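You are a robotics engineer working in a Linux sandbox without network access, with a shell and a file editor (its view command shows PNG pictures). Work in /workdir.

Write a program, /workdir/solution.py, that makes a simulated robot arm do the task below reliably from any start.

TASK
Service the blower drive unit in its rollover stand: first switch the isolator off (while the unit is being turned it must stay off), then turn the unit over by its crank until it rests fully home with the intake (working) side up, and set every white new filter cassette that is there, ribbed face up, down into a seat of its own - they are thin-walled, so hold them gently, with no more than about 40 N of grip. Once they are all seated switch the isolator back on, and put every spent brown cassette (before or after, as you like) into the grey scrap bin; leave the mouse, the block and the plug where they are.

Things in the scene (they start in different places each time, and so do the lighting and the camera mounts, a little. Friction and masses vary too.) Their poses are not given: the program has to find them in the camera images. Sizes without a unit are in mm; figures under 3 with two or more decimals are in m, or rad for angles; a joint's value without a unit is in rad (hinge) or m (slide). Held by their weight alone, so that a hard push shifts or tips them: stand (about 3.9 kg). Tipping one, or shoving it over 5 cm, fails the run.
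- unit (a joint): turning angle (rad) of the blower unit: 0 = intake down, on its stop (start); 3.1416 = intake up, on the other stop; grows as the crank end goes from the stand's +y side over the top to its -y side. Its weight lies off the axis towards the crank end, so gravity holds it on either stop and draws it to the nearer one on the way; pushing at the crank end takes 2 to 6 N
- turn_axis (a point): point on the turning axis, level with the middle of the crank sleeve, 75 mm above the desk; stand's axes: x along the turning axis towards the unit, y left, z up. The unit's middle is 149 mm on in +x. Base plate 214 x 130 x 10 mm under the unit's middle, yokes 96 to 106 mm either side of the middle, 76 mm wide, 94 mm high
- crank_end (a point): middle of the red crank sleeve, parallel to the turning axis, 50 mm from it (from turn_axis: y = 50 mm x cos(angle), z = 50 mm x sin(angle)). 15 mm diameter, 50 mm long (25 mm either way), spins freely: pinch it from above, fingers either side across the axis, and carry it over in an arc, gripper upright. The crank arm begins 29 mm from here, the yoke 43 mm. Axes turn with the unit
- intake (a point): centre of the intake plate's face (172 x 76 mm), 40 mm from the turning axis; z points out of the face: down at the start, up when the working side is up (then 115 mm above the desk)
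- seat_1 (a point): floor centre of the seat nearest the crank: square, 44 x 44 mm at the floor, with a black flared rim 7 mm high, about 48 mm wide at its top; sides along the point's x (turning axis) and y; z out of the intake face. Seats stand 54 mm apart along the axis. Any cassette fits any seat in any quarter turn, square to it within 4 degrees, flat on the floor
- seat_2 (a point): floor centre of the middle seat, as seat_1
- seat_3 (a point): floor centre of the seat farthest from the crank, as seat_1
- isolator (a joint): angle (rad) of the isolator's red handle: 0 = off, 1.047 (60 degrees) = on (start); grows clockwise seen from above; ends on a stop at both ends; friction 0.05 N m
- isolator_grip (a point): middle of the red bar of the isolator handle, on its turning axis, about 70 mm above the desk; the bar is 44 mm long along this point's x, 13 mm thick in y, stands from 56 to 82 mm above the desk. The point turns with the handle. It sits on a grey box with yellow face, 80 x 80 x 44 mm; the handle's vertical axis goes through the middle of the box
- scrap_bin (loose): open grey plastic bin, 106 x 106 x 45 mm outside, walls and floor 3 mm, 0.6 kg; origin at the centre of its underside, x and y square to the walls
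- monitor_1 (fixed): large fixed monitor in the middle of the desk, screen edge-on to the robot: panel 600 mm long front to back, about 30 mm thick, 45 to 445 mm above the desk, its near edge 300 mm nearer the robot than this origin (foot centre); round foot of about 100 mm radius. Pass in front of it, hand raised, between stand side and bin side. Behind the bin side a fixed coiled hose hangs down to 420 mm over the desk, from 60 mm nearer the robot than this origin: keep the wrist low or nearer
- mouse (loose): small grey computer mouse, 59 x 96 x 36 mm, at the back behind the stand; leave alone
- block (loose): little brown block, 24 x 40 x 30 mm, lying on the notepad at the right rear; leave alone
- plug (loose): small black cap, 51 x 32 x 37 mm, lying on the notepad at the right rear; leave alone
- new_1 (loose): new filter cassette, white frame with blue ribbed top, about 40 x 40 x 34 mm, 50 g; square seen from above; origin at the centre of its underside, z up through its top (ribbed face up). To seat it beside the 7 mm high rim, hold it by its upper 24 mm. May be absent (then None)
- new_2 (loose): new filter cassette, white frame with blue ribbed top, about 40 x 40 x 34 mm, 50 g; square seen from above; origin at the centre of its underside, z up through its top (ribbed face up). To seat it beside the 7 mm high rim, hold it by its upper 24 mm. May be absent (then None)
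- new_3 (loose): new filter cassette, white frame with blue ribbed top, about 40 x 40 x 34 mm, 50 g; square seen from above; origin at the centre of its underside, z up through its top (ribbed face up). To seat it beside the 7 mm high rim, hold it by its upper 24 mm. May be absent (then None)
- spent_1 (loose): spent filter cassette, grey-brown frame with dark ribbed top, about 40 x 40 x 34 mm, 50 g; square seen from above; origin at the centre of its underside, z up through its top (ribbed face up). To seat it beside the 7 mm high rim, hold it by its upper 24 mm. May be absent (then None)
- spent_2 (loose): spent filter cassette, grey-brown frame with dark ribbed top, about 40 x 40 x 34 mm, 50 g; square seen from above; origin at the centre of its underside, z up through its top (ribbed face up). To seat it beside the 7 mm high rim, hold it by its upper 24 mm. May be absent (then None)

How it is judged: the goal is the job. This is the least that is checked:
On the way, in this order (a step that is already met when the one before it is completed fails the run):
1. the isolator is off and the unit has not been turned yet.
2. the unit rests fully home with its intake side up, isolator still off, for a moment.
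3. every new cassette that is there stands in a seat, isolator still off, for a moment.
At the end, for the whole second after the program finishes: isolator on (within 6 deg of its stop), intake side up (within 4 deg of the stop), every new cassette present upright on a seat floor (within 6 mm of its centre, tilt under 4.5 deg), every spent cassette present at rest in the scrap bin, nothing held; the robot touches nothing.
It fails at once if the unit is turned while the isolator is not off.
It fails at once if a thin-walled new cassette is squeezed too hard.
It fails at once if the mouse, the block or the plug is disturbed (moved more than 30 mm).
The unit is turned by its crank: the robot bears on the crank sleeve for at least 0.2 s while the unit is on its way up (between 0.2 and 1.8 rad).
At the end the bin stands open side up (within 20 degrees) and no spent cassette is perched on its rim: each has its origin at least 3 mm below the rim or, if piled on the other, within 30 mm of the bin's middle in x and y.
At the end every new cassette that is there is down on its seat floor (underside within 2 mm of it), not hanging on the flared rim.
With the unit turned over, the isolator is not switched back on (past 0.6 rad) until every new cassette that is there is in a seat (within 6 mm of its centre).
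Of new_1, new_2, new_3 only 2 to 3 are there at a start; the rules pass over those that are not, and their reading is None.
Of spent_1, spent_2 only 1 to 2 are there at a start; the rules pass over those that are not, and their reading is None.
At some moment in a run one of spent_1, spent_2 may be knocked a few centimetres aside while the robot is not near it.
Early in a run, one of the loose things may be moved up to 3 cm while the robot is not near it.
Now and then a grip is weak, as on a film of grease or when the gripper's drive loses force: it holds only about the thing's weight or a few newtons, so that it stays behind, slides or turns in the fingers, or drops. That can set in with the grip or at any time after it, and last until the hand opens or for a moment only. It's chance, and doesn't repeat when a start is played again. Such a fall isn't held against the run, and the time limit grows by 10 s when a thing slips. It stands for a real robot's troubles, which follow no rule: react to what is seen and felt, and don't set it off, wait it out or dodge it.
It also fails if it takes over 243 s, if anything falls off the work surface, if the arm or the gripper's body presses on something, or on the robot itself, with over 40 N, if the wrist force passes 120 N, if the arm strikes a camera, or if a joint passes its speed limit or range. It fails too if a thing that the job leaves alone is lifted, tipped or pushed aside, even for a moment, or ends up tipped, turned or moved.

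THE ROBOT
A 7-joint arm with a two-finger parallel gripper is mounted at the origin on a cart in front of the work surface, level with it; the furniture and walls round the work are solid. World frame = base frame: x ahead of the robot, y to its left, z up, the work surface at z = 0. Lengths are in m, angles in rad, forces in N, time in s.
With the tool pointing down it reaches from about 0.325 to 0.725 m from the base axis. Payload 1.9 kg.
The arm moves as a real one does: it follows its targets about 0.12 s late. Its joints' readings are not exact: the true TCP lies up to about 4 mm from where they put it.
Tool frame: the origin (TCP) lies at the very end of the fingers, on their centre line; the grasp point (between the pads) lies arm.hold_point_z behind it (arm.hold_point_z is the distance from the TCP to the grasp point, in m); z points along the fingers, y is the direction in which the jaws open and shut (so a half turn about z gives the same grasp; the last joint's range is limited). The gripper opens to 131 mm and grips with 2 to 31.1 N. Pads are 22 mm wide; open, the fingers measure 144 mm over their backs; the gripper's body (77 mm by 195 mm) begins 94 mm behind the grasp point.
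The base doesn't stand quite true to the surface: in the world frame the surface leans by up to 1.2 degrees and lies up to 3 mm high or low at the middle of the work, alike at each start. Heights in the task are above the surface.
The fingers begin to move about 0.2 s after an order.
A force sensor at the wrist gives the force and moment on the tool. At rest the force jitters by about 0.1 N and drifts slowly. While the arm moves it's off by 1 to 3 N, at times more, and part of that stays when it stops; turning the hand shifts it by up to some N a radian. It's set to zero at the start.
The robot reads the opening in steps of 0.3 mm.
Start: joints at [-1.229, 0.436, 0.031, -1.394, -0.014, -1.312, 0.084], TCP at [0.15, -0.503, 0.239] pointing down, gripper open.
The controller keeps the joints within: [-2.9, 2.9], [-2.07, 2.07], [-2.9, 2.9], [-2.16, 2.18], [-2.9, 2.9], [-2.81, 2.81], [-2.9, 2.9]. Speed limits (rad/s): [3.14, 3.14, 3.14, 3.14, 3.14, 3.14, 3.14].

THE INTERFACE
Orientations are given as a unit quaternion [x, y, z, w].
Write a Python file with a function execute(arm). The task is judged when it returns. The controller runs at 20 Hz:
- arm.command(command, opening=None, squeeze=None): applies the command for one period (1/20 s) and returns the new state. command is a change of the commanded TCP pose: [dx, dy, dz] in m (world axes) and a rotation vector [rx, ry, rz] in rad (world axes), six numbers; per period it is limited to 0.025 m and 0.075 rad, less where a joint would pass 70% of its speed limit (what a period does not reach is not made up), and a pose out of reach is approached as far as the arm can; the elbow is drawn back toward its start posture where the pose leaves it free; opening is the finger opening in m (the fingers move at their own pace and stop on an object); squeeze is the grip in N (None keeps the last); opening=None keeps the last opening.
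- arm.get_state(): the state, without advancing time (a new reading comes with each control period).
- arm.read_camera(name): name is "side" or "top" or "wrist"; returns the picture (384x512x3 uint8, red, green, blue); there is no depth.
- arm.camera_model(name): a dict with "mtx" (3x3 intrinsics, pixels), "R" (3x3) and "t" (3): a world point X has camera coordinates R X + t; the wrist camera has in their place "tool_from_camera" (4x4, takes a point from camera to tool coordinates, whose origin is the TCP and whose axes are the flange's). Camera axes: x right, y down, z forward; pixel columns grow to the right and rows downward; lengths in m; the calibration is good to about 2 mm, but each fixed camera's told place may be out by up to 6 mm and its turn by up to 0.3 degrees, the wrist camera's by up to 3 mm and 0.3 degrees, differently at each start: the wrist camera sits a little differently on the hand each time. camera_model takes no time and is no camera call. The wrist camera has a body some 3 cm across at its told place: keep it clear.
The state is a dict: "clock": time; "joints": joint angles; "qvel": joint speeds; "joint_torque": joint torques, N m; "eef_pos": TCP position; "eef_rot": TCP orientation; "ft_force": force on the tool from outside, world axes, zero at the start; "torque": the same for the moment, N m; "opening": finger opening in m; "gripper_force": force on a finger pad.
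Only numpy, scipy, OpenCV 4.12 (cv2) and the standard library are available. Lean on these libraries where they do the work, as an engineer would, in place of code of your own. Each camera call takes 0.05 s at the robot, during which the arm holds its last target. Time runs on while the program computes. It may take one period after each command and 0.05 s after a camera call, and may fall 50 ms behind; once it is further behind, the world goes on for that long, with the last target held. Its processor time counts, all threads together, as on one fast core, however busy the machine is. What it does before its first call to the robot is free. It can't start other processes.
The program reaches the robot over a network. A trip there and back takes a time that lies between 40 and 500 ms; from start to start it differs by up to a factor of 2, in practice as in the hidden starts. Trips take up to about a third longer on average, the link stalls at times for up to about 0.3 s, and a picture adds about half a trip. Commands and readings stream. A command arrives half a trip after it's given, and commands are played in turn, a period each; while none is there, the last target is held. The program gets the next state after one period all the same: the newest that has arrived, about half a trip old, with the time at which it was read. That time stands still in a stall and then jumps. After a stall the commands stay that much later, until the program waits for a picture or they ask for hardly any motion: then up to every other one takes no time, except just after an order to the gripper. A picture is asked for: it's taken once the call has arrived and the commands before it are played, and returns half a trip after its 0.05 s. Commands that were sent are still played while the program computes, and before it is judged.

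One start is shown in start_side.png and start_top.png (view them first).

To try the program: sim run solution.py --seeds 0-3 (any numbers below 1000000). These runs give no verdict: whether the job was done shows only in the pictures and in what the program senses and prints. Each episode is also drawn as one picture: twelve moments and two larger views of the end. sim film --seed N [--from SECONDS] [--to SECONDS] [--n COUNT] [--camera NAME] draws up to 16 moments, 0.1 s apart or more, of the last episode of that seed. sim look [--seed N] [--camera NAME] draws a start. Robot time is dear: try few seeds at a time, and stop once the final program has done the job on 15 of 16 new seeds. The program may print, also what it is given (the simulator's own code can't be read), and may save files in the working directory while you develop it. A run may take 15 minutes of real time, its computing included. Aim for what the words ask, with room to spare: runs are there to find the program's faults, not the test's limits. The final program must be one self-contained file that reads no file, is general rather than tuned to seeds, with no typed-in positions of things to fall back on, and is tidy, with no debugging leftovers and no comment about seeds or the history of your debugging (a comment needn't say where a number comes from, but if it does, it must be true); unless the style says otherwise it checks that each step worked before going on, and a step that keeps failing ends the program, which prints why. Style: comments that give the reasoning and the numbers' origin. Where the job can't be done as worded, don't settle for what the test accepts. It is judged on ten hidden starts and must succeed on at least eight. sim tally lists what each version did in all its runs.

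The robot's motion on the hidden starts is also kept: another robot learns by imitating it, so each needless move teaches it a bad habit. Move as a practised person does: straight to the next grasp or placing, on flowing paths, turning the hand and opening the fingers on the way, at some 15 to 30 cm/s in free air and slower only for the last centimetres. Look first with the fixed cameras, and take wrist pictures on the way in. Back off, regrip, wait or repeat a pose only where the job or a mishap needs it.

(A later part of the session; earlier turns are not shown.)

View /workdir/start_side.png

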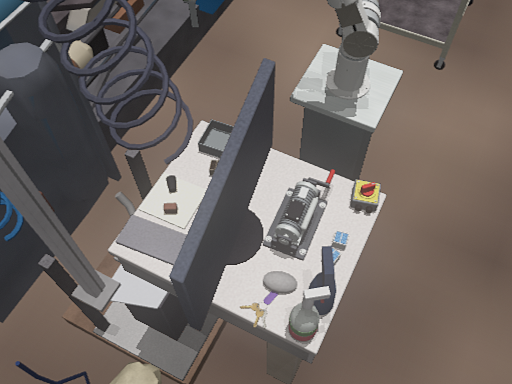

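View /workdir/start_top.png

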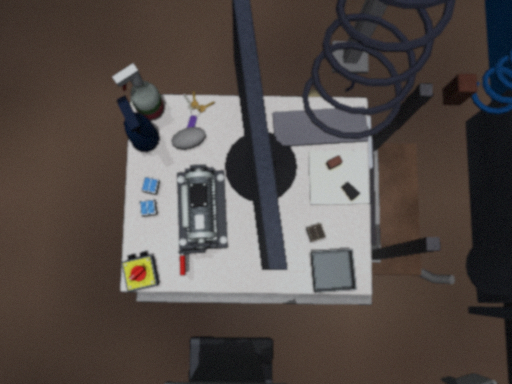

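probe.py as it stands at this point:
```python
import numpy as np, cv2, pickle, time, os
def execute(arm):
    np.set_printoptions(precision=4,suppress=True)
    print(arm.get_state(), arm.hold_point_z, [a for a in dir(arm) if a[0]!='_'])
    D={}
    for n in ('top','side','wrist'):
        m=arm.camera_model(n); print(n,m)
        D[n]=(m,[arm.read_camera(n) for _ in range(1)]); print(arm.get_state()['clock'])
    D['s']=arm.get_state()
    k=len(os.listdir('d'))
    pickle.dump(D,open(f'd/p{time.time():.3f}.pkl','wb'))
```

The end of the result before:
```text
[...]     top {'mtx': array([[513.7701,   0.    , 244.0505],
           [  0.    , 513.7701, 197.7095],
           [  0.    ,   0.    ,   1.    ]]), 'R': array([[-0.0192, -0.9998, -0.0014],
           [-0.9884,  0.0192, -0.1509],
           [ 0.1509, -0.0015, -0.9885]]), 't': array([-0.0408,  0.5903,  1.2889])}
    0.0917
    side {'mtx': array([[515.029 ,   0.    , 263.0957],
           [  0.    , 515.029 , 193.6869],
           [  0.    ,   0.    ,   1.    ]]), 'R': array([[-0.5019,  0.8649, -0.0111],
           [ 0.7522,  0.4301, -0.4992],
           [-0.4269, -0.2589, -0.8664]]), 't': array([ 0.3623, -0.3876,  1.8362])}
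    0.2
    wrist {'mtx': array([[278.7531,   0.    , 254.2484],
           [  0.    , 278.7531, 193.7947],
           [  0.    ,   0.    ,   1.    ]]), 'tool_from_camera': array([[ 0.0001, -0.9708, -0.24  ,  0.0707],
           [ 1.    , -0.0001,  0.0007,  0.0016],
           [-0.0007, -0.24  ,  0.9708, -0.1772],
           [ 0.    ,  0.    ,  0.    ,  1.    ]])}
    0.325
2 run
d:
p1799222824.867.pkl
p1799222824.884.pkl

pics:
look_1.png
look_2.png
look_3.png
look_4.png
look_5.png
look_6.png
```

```bash
cd /workdir; cat > ortho.py <<'E'
import numpy as np, cv2, pickle, glob
def ortho(m,img,z,x0=0.2,x1=0.95,y0=-0.45,y1=0.4,s=0.001):
    X,Y=np.meshgrid(np.arange(x1,x0,-s),np.arange(y1,y0,-s),indexing='ij')
    P=np.stack([X,Y,np.full_like(X,z)],-1)@m['R'].T+m['t']
    uv=P@m['mtx'].T; uv=(uv[...,:2]/uv[...,2:]).astype(np.float32)
    o=cv2.remap(img,uv[...,0],uv[...,1],cv2.INTER_CUBIC)[...,::-1].copy()
    for x in np.arange(0.2,1,0.1):
        r=int((x1-x)/s); cv2.line(o,(0,r),(15,r),(0,255,0)); cv2.putText(o,f'{x:.1f}',(16,r),0,0.4,(0,255,0))
    for y in np.arange(-0.4,0.4,0.1):
        c=int((y1-y)/s); cv2.line(o,(c,0),(c,15),(0,255,0)); cv2.putText(o,f'{y:.1f}',(c,25),0,0.4,(0,255,0))
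    return o
if __name__=='__main__':
    f=sorted(glob.glob('d/p*.pkl'))
    D=pickle.load(open(f[0],'rb'))
    for n in('top','side'): print(-D[n][0]['R'].T@D[n][0]['t'])
    cv2.imwrite('m.png',np.hstack([ortho(D[n][0],D[n][1][0],0.0) for n in('top','side')]))
E
python3 ortho.py
```

View /workdir/m.png

```text
[ 0.38827174 -0.03951658  1.36767005]
[1.24014577 0.32388461 1.3779545 ]
```

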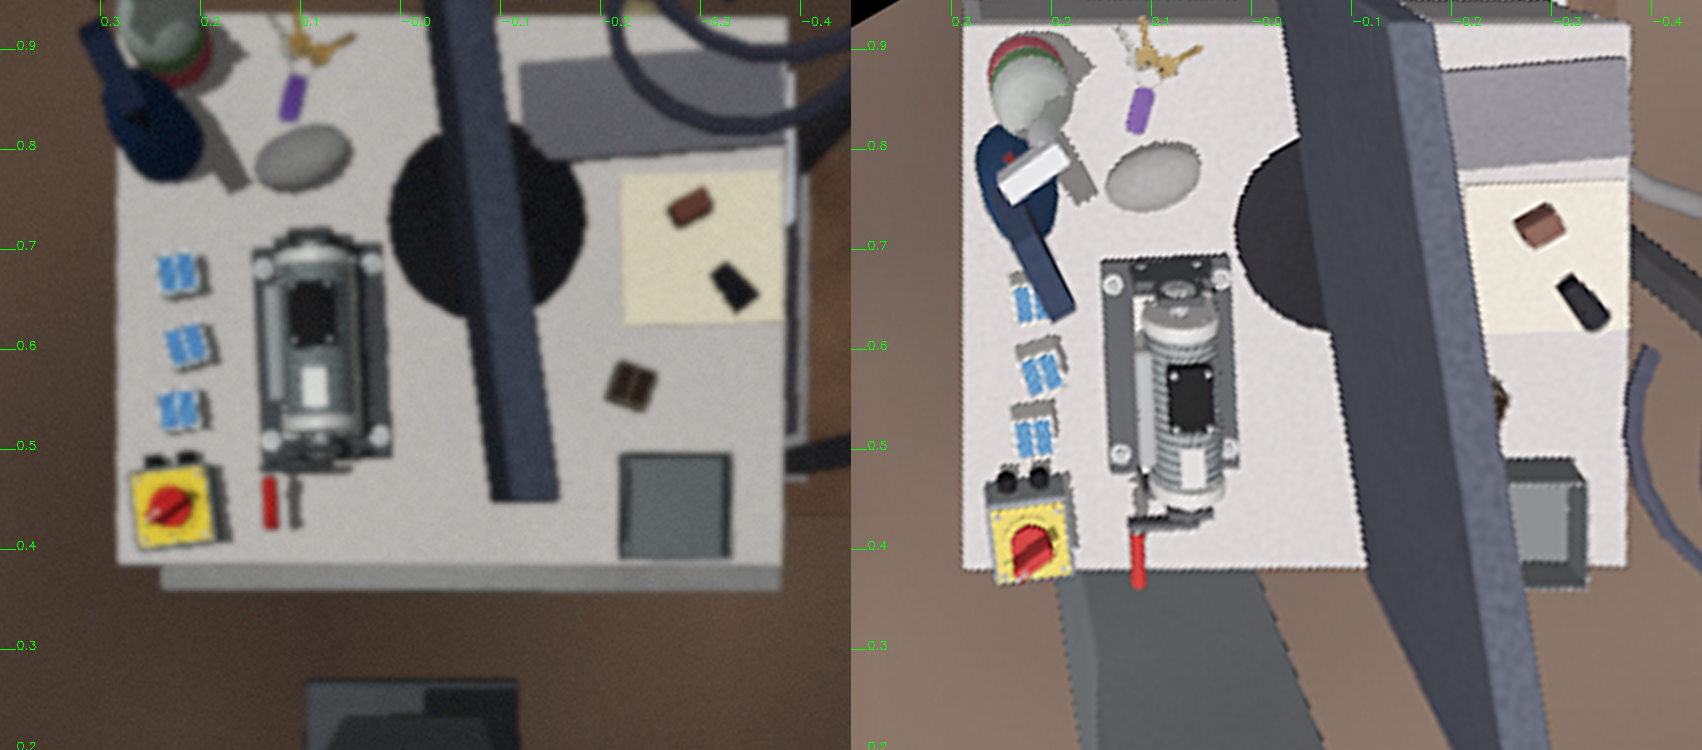

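```bash
cd /workdir; sim run probe.py --seeds 2-11 | grep -E "^seed|^    0\.[0-9]+$" | tr '\n' ' '; python3 -c "
from ortho import *
f=sorted(glob.glob('d/p*.pkl'))
ims=[]
for p in f:
    D=pickle.load(open(p,'rb')); ims.append(ortho(D['top'][0],D['top'][1][0],0.034,x0=0.33,x1=0.87,y0=-0.42,y1=0.33,s=0.00125))
cv2.imwrite('m.png',np.vstack([np.hstack(ims[i:i+3]) for i in range(0,12,3)]))"
```

View /workdir/m.png

```text
seed 2: ran (1.78 s)     0.2083     0.3417     0.4583 seed 3: ran (1.69 s)     0.1083     0.2333     0.3667 seed 4: ran (1.66 s)     0.1     0.225     0.325 seed 5: ran (1.82 s)     0.0917     0.375     0.5 seed 6: ran (1.71 s)     0.1     0.2583     0.3833 seed 7: ran (1.69 s)     0.0917     0.2333     0.3667 seed 8: ran (1.72 s)     0.1083     0.2417     0.3917 seed 9: ran (1.69 s)     0.1     0.2333     0.3667 seed 10: ran (1.71 s)     0.1083     0.2417     0.3833 seed 11: ran (1.65 s)     0.0917     0.2083     0.3167
```

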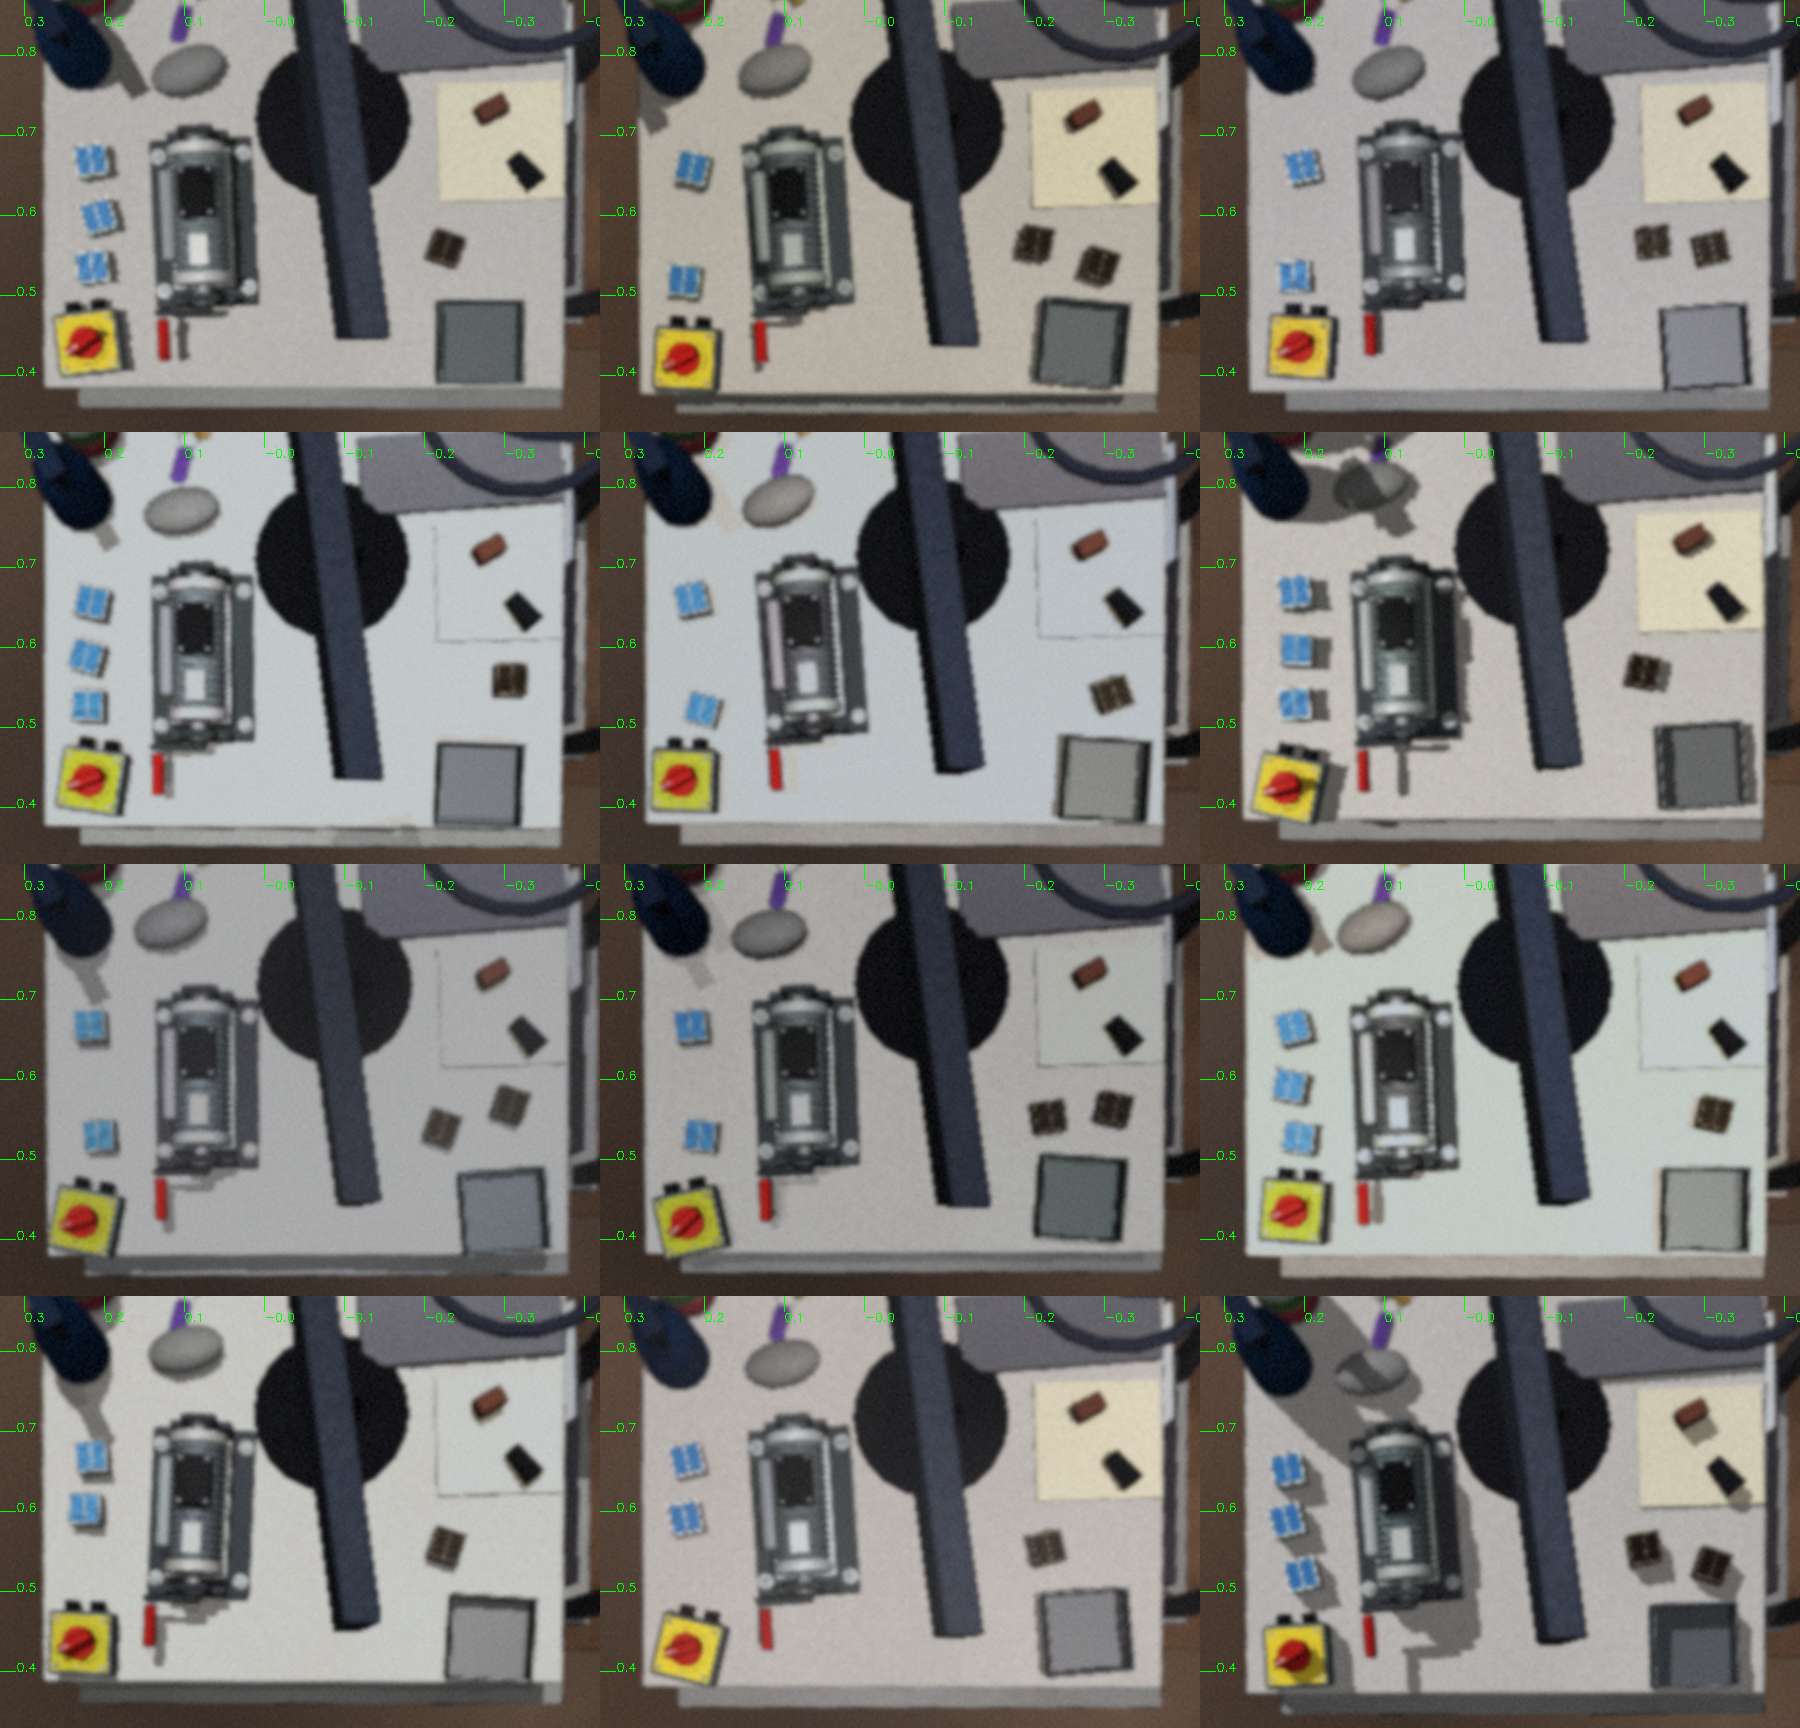

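```bash
cd /workdir; cat > exl.py <<'E'
import numpy as np, cv2, pickle, time
from scipy.spatial.transform import Rotation as Rot
def down(y):
    c,s=np.cos(y),np.sin(y); return Rot.from_matrix([[c,s,0],[s,-c,0],[0,0,-1]])
class A:
    def __init__(s,arm):
        s.arm=arm; s.st=arm.get_state(); s.p=s.st['eef_pos'].copy(); s.r=Rot.from_quat(s.st['eef_rot']); s.log=[]; s.pics=[]
    def step(s,p,r,**k):
        s.st=s.arm.command(np.r_[p-s.p,(r*s.r.inv()).as_rotvec()],**k); s.p=np.array(p); s.r=r
        s.log.append((s.p,r.as_quat(),s.st))
    def go(s,p,yaw,v=0.2,**k):
        p=np.array(p,float); p0,r0=s.p,s.r; rv=(down(np.radians(yaw))*r0.inv()).as_rotvec()
        T=max(np.linalg.norm(p-p0)/v*1.6,np.linalg.norm(rv)/1.0*1.6,0.3); n=int(T*20)+1
        for i in range(1,n+1):
            u=(1-np.cos(np.pi*i/n))/2; s.step(p0+u*(p-p0),Rot.from_rotvec(rv*u)*r0,**k)
    def wait(s,n,**k):
        for i in range(n): s.step(s.p,s.r,**k)
    def pic(s,n='wrist'):
        s.wait(8); im=s.arm.read_camera(n); st=s.arm.get_state(); s.pics.append((n,s.arm.camera_model(n),im,st))
        print(n,s.p.round(4),(st['eef_pos']-s.p).round(4),np.degrees((Rot.from_quat(st['eef_rot'])*s.r.inv()).as_rotvec()).round(2),st['joints'].round(2),st['ft_force'].round(1))
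    def save(s,f): pickle.dump((s.log,s.pics),open(f,'wb'))
E
cat exl.py > ex1.py; cat >> ex1.py <<'E'
def execute(arm):
    a=A(arm); a.pic('top')
    a.go([0.27,-0.25,0.28],-40); a.pic()
    a.go([0.30,-0.10,0.28],-20); a.pic()
    a.go([0.32,0.10,0.26],0); a.pic(); a.pic('side')
    a.go([0.40,0.20,0.18],0); a.pic()
    a.go([0.43,0.23,0.12],20,opening=0.05); a.pic()
    a.go([0.44,0.125,0.14],0); a.pic(); a.pic('side'); a.pic('top')
    a.go([0.55,0.10,0.2],0); a.pic()
    a.go([0.58,0.21,0.14],0,opening=0.065); a.pic(); a.pic('side')
    a.go([0.58,0.21,0.08],0); a.pic()
    a.go([0.58,0.21,0.2],0)
    a.go([0.32,0.10,0.26],0)
    a.go([0.30,-0.15,0.26],-30)
    a.go([0.42,-0.28,0.2],-80); a.pic()
    a.go([0.53,-0.27,0.12],-90); a.pic(); a.pic('side'); a.pic('top')
    a.save('d/ex1.pkl')
E
sim run ex1.py --seeds 0; cat > show.py <<'E'
import pickle,sys,cv2,numpy as np
log,pics=pickle.load(open(sys.argv[1],'rb'))
ims=[p[2][...,::-1] for p in pics]
while len(ims)%4: ims.append(ims[0]*0)
cv2.imwrite('m.png',np.vstack([np.hstack(ims[i:i+4]) for i in range(0,len(ims),4)]))
E
python3 show.py d/ex1.pkl
```

View /workdir/m.png

```text
seed 0: ran (30.1 s)
  peaks (forces smoothed over 0.04 s; joint_speed as a share of its limit): {'wrist_N': 1.4, 'joint_speed': 0.23}
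  printed:
    top [ 0.1513 -0.5022  0.2335] [-0.     -0.0001  0.0001] [-0.01 -0.   -0.  ] [-1.23  0.44  0.03 -1.39 -0.01 -1.31  0.08] [-0.1 -0.1 -0.2]
    wrist [ 0.27 -0.25  0.28] [-0.0015 -0.0009  0.005 ] [-0.45 -0.34 -0.09] [-0.71  0.03  0.07 -1.78 -0.01 -1.32  0.06] [-0.7 -0.2 -0.1]
    wrist [ 0.3  -0.1   0.28] [-0.0015 -0.0009  0.0049] [-0.29 -0.47 -0.09] [-0.32 -0.1   0.11 -1.91  0.01 -1.32  0.14] [-1.2 -0.3 -0.3]
    wrist [0.32 0.1  0.26] [-0.0013 -0.001   0.005 ] [-0.12 -0.55 -0.08] [ 0.22 -0.06  0.19 -1.93  0.01 -1.26  0.42] [-1.2 -0.5  0. ]
    side [0.32 0.1  0.26] [-0.0012 -0.0009  0.005 ] [-0.11 -0.57 -0.07] [ 0.27 -0.05  0.15 -1.92  0.   -1.26  0.42] [-1.2 -0.5 -0. ]
    wrist [0.4  0.2  0.18] [-0.0013 -0.0009  0.0051] [-0.12 -0.57 -0.07] [ 0.47  0.29  0.11 -1.77 -0.04 -1.08  0.59] [-1.2 -0.8  0.1]
    wrist [0.43 0.23 0.12] [-0.0012 -0.0009  0.0053] [ 0.09 -0.59 -0.06] [ 0.48  0.44  0.13 -1.74 -0.07 -0.96  0.29] [-1.5 -1.   0.1]
    wrist [0.44  0.125 0.14 ] [-0.0015 -0.0009  0.0052] [-0.1  -0.56 -0.09] [ 0.39  0.38 -0.03 -1.77  0.01 -0.98  0.35] [-1.3 -0.4  0.1]
    side [0.44  0.125 0.14 ] [-0.0014 -0.0009  0.005 ] [-0.12 -0.55 -0.07] [ 0.39  0.39 -0.04 -1.77  0.01 -0.98  0.35] [-1.3 -0.5  0.1]
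    top [0.44  0.125 0.14 ] [-0.0013 -0.0009  0.005 ] [-0.12 -0.55 -0.07] [ 0.4   0.39 -0.04 -1.77  0.01 -0.98  0.35] [-1.1 -0.4 -0.1]
    wrist [0.55 0.1  0.2 ] [-0.0015 -0.0008  0.0047] [-0.12 -0.51 -0.05] [ 0.23  0.53  0.03 -1.35 -0.02 -1.26  0.26] [-1.2 -0.7 -0.2]
    wrist [0.58 0.21 0.14] [-0.0013 -0.0007  0.0052] [-0.11 -0.57 -0.05] [ 0.37  0.7   0.08 -1.23 -0.06 -1.21  0.45] [-1.2 -0.4  0. ]
    side [0.58 0.21 0.14] [-0.0012 -0.0008  0.005 ] [-0.11 -0.56 -0.07] [ 0.37  0.7   0.08 -1.23 -0.06 -1.21  0.45] [-1.3 -0.8  0.3]
    wrist [0.58 0.21 0.08] [-0.0013 -0.0009  0.0049] [-0.12 -0.55 -0.07] [ 0.37  0.76  0.08 -1.3  -0.07 -1.08  0.46] [-1.1 -0.2  0.2]
    wrist [ 0.42 -0.28  0.2 ] [-0.0012 -0.0008  0.005 ] [-0.55  0.02 -0.05] [-0.33  0.49 -0.27 -1.46  0.13 -1.21  0.78] [-0.2  0.1  0.3]
    wrist [ 0.53 -0.27  0.12] [-0.0012 -0.0011  0.0051] [-0.56  0.11 -0.08] [-0.34  0.72 -0.11 -1.28  0.07 -1.14  1.12] [0.1 0.2 0. ]
    side [ 0.53 -0.27  0.12] [-0.0013 -0.001   0.0051] [-0.55  0.11 -0.07] [-0.36  0.71 -0.08 -1.29  0.05 -1.14  1.13] [0.3 0.  0.1]
    top [ 0.53 -0.27  0.12] [-0.0013 -0.0009  0.005 ] [-0.55  0.12 -0.07] [-0.37  0.7  -0.06 -1.29  0.03 -1.14  1.14] [0.2 0.  0.1]
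seed 0 drawn, picture: /workdir/pics/film_13_0.png
1 run
```

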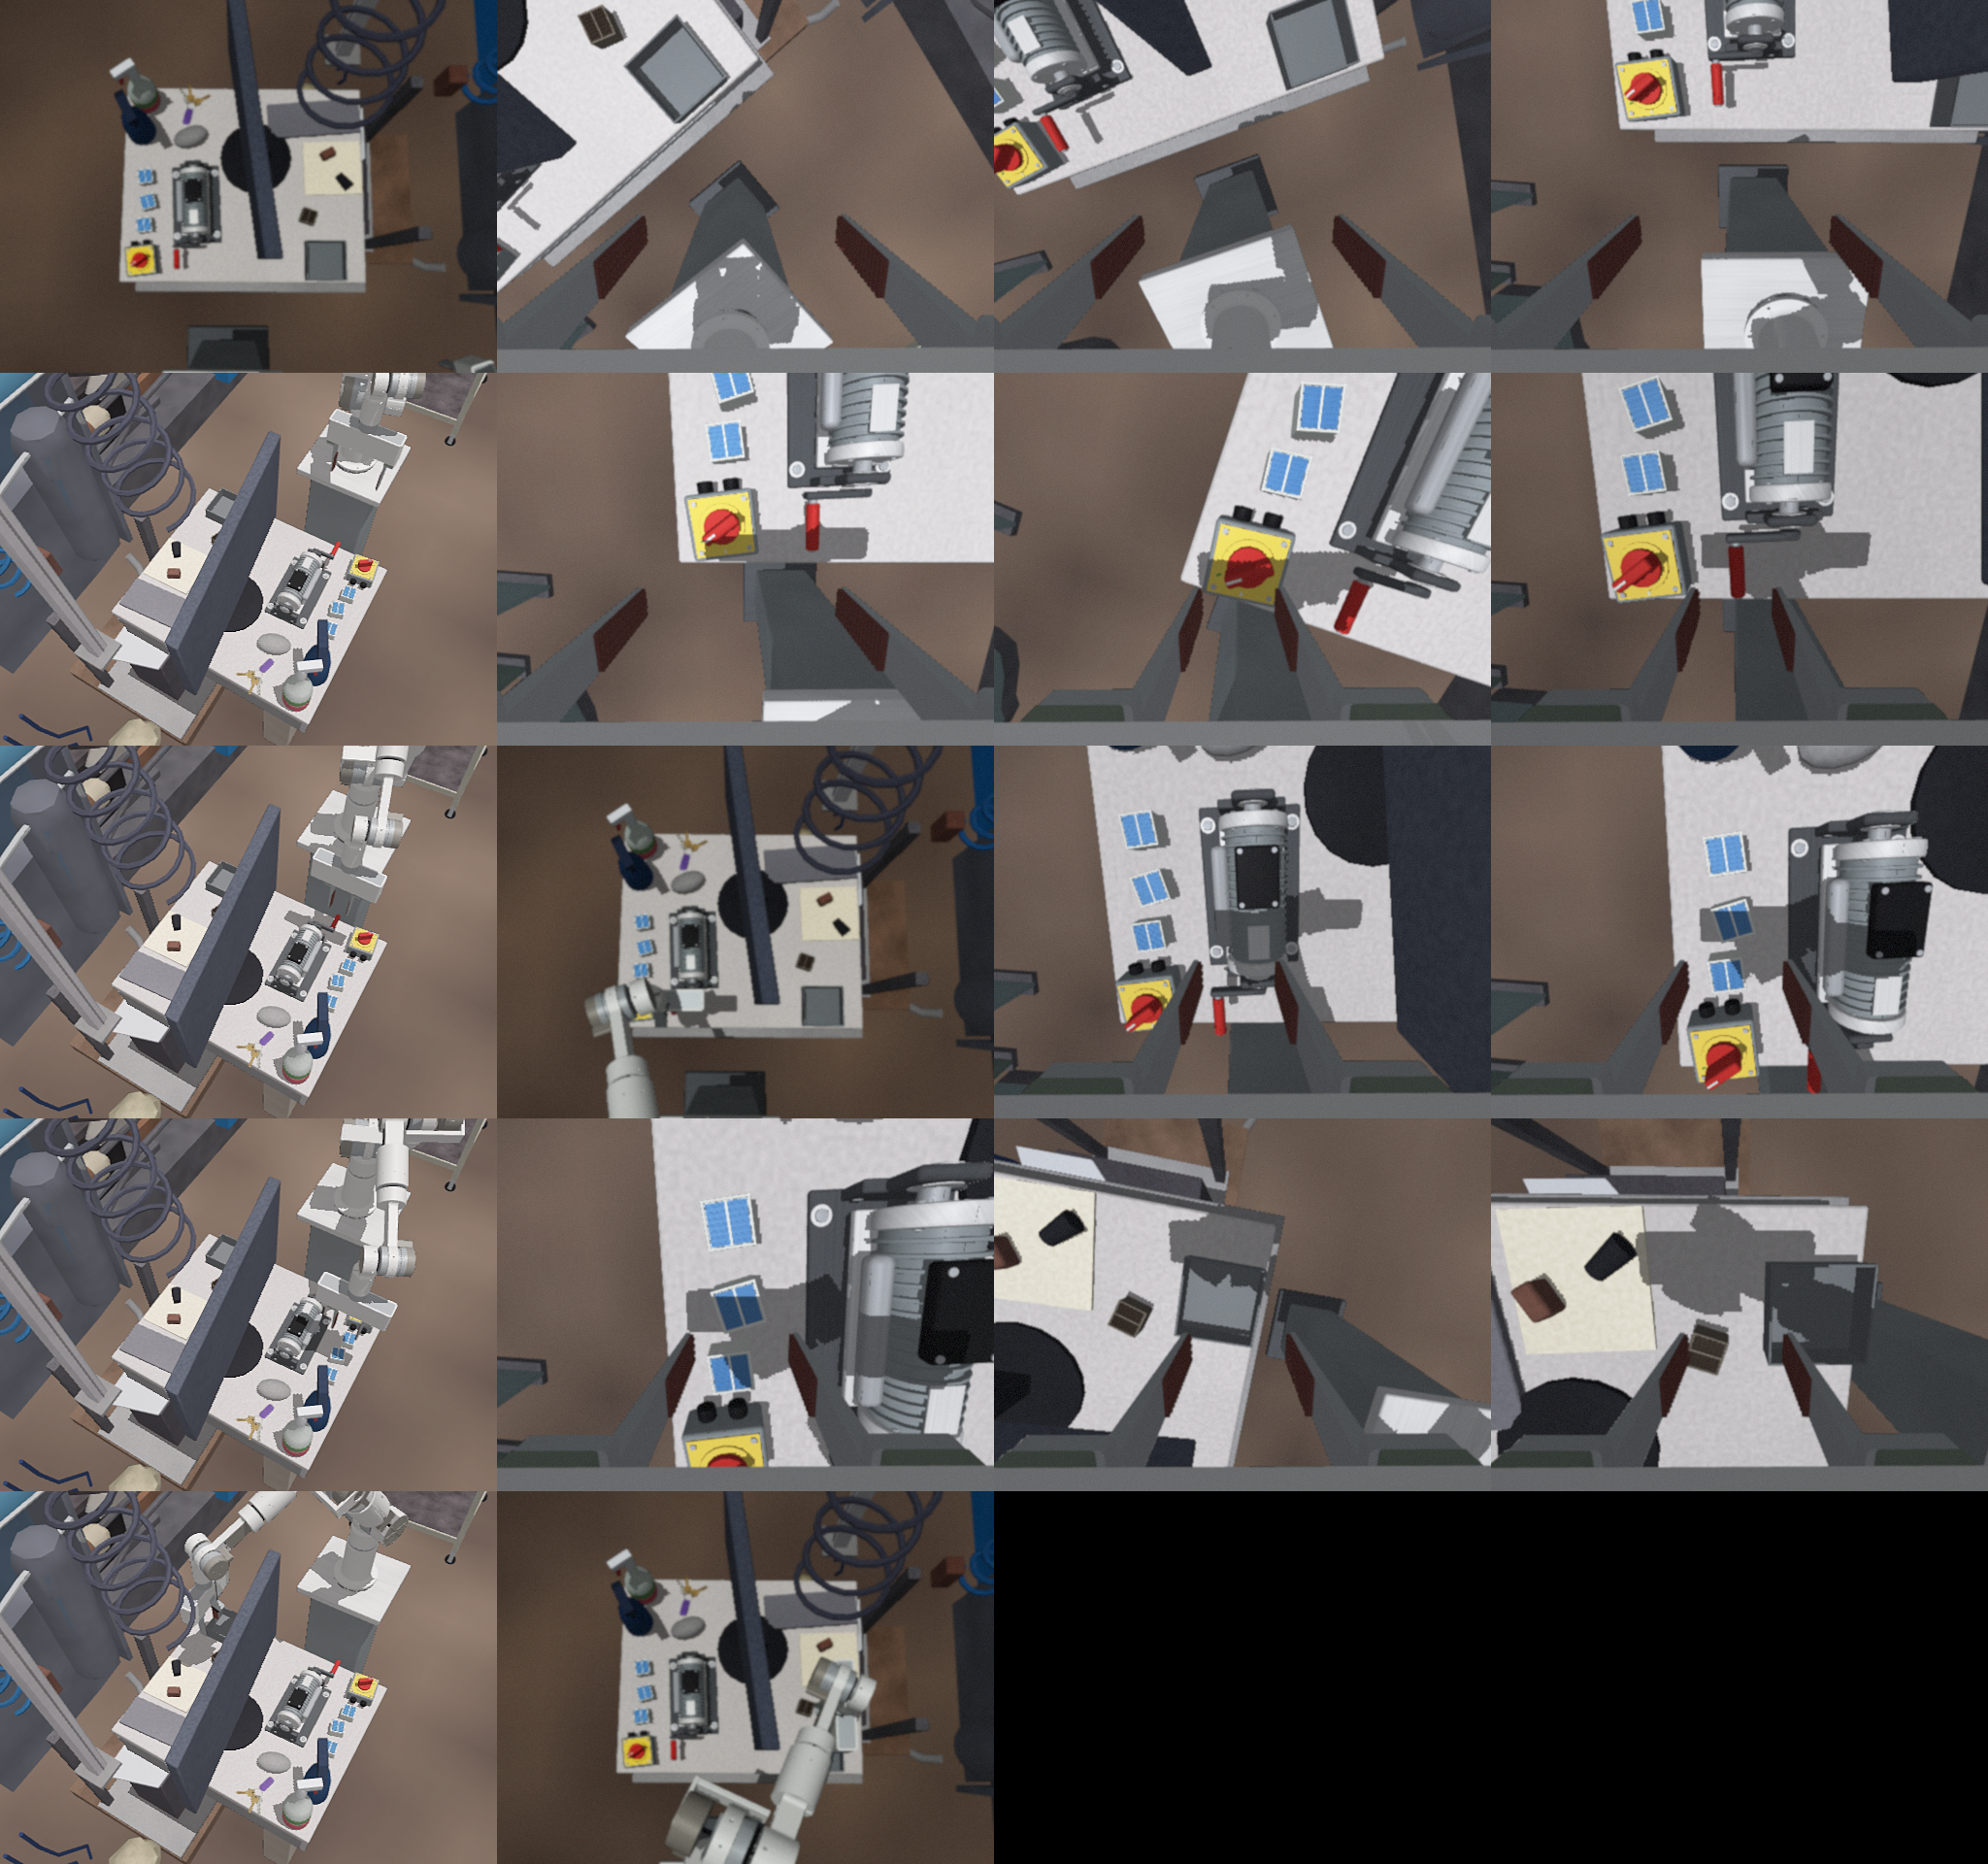

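```bash
cd /workdir; cat > kin.py <<'E'
import pickle,numpy as np
from scipy.optimize import least_squares
from scipy.spatial.transform import Rotation as Rot
np.set_printoptions(precision=4,suppress=True,linewidth=150)
log,pics=pickle.load(open('d/ex1.pkl','rb'))
Q=np.array([l[2]['joints'] for l in log]);P=np.array([l[2]['eef_pos'] for l in log]);R=Rot.from_quat([l[2]['eef_rot'] for l in log])
import itertools
best=[]
for sg in itertools.product([1,-1],repeat=7):
    r=Rot.identity(len(Q[::20]))
    for i,a in enumerate('zyzyzyz'): r=r*Rot.from_euler(a,sg[i]*Q[::20,i])
    d=r.inv()*R[::20]; m=d.mean(); best.append(((d*m.inv()).magnitude().mean(),sg,m.as_rotvec()))
best.sort(key=lambda x:x[0]); print(best[:2]); sg=best[0][1]
Rs=[Rot.identity(len(Q))]
for i,a in enumerate('zyzyzyz'): Rs.append(Rs[-1]*Rot.from_euler(a,sg[i]*Q[:,i]))
cols=[(0,2),(1,0),(2,0),(2,1),(2,2),(3,0),(4,0),(4,1),(4,2),(5,0),(6,0),(6,1),(6,2)]
A=np.stack([Rs[i].as_matrix()[:,:,j].ravel() for i,j in cols],1)
x=np.linalg.lstsq(A,P.ravel(),rcond=None)[0]; print(list(zip(cols,x.round(4))),np.abs(A@x-P.ravel()).max())
C=np.array([l[0] for l in log]); t=np.array([l[2]['clock'] for l in log])
for i in range(8,70,2): print(i,t[i].round(3),C[i],P[i],log[i][2]['ft_force'].round(1))
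E
python3 kin.py; python3 -c "
import pickle,cv2,numpy as np
log,pics=pickle.load(open('d/ex1.pkl','rb'))
z=lambda i,x,y,w=160:cv2.resize(pics[i][2][y:y+w,x:x+w,::-1],(640,640),interpolation=cv2.INTER_NEAREST)
cv2.imwrite('m.png',np.vstack([np.hstack([z(5,170,70),z(6,190,120),z(7,100,110)]),np.hstack([z(13,160,70),z(15,120,190),z(1,40,190,190)])]))"
```

View /workdir/m.png

```text
[(np.float64(4.923235795523478e-16), (1, 1, 1, -1, 1, -1, 1), array([-0.    ,  0.    ,  3.1416])), (np.float64(0.005193775632246152), (1, -1, 1, 1, 1, 1, 1), array([-0.0277, -0.0056,  3.1415]))]
[((0, 2), np.float64(0.2818)), ((1, 0), np.float64(0.0)), ((2, 0), np.float64(-0.0)), ((2, 1), np.float64(0.083)), ((2, 2), np.float64(0.4262)), ((3, 0), np.float64(-0.0)), ((4, 0), np.float64(0.0)), ((4, 1), np.float64(-0.0745)), ((4, 2), np.float64(0.3527)), ((5, 0), np.float64(0.0)), ((6, 0), np.float64(-0.0)), ((6, 1), np.float64(-0.0467)), ((6, 2), np.float64(0.3386))] 1.0547118733938987e-15
8 0.575 [ 0.1515 -0.5019  0.2335] [ 0.1513 -0.5023  0.2336] [-0.2 -0.  -0.1]
10 0.667 [ 0.1526 -0.4996  0.234 ] [ 0.1513 -0.5023  0.2336] [-0.1  0.   0.1]
12 0.783 [ 0.1548 -0.4949  0.2348] [ 0.1513 -0.5016  0.2344] [-1.  -0.2 -0. ]
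14 0.875 [ 0.158  -0.4881  0.2361] [ 0.1525 -0.499   0.2368] [-0.1 -0.2 -0.3]
16 0.975 [ 0.1622 -0.4791  0.2377] [ 0.1542 -0.4944  0.2387] [-1.3 -0.6 -0.5]
18 1.083 [ 0.1673 -0.4683  0.2397] [ 0.1578 -0.4865  0.2411] [-0.3  0.9  0.5]
20 1.175 [ 0.1732 -0.4557  0.2421] [ 0.1614 -0.478   0.2432] [-0.2 -1.   0.1]
22 1.283 [ 0.1798 -0.4416  0.2447] [ 0.1675 -0.4658  0.2457] [-1.4 -0.   0.4]
24 1.375 [ 0.187  -0.4263  0.2475] [ 0.1731 -0.454   0.248 ] [-0.4  1.5 -1.1]
26 1.483 [ 0.1947 -0.4101  0.2505] [ 0.1805 -0.4384  0.2509] [0.3 0.5 0.8]
28 1.583 [ 0.2026 -0.3933  0.2536] [ 0.1877 -0.423   0.254 ] [-0.6  0.9  0.6]
30 1.675 [ 0.2107 -0.3761  0.2567] [ 0.1947 -0.408   0.2569] [-0.5 -0.8 -0.1]
32 1.783 [ 0.2187 -0.3589  0.2599] [ 0.2034 -0.3898  0.2604] [-2.5  0.8 -0.8]
34 1.883 [ 0.2267 -0.3421  0.263 ] [ 0.2116 -0.3729  0.2636] [ 0.3 -0.4 -0.4]
36 1.975 [ 0.2343 -0.3259  0.266 ] [ 0.2189 -0.3573  0.2667] [-0.5 -1.2  0. ]
38 2.067 [ 0.2415 -0.3106  0.2688] [ 0.2261 -0.3419  0.2696] [-0.  -0.8 -0.4]
40 2.183 [ 0.2481 -0.2965  0.2714] [ 0.2349 -0.3232  0.2732] [-1.8  0.4 -0.7]
42 2.283 [ 0.254  -0.2839  0.2737] [ 0.2419 -0.3082  0.276 ] [0.4 1.2 0.7]
44 2.383 [ 0.2591 -0.2731  0.2757] [ 0.2483 -0.2945  0.2785] [-1.3 -0.8 -0.7]
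46 2.483 [ 0.2633 -0.2641  0.2774] [ 0.2541 -0.2822  0.2802] [-1.1 -0.2 -0.2]
48 2.575 [ 0.2666 -0.2573  0.2787] [ 0.2586 -0.2727  0.2816] [-1.1 -0.1  0.4]
50 2.675 [ 0.2688 -0.2526  0.2795] [ 0.2626 -0.2641  0.283 ] [-0.3  0.3 -0.4]
52 2.783 [ 0.2699 -0.2503  0.2799] [ 0.2659 -0.2571  0.2841] [ 0.4  0.1 -1.2]
54 2.867 [ 0.27 -0.25  0.28] [ 0.2679 -0.2533  0.2846] [-0.5 -0.3  0.3]
56 2.975 [ 0.27 -0.25  0.28] [ 0.2686 -0.2513  0.2849] [-0.5 -0.2  0.2]
58 3.075 [ 0.27 -0.25  0.28] [ 0.2681 -0.2507  0.2849] [-0.6  0.2  0.1]
60 3.175 [ 0.27 -0.25  0.28] [ 0.2683 -0.2508  0.285 ] [-0.6 -0.1 -0.3]
62 3.417 [ 0.2701 -0.2494  0.28  ] [ 0.2685 -0.2509  0.285 ] [-0.6 -0.1 -0. ]
64 3.525 [ 0.2711 -0.2447  0.28  ] [ 0.2686 -0.2507  0.2849] [-0.4 -0.2 -0.3]
66 3.625 [ 0.2729 -0.2357  0.28  ] [ 0.2695 -0.2485  0.2849] [-1.1 -0.9 -1. ]
68 3.717 [ 0.2754 -0.2228  0.28  ] [ 0.2705 -0.2419  0.2847] [-1.1 -0.7  0.1]
```

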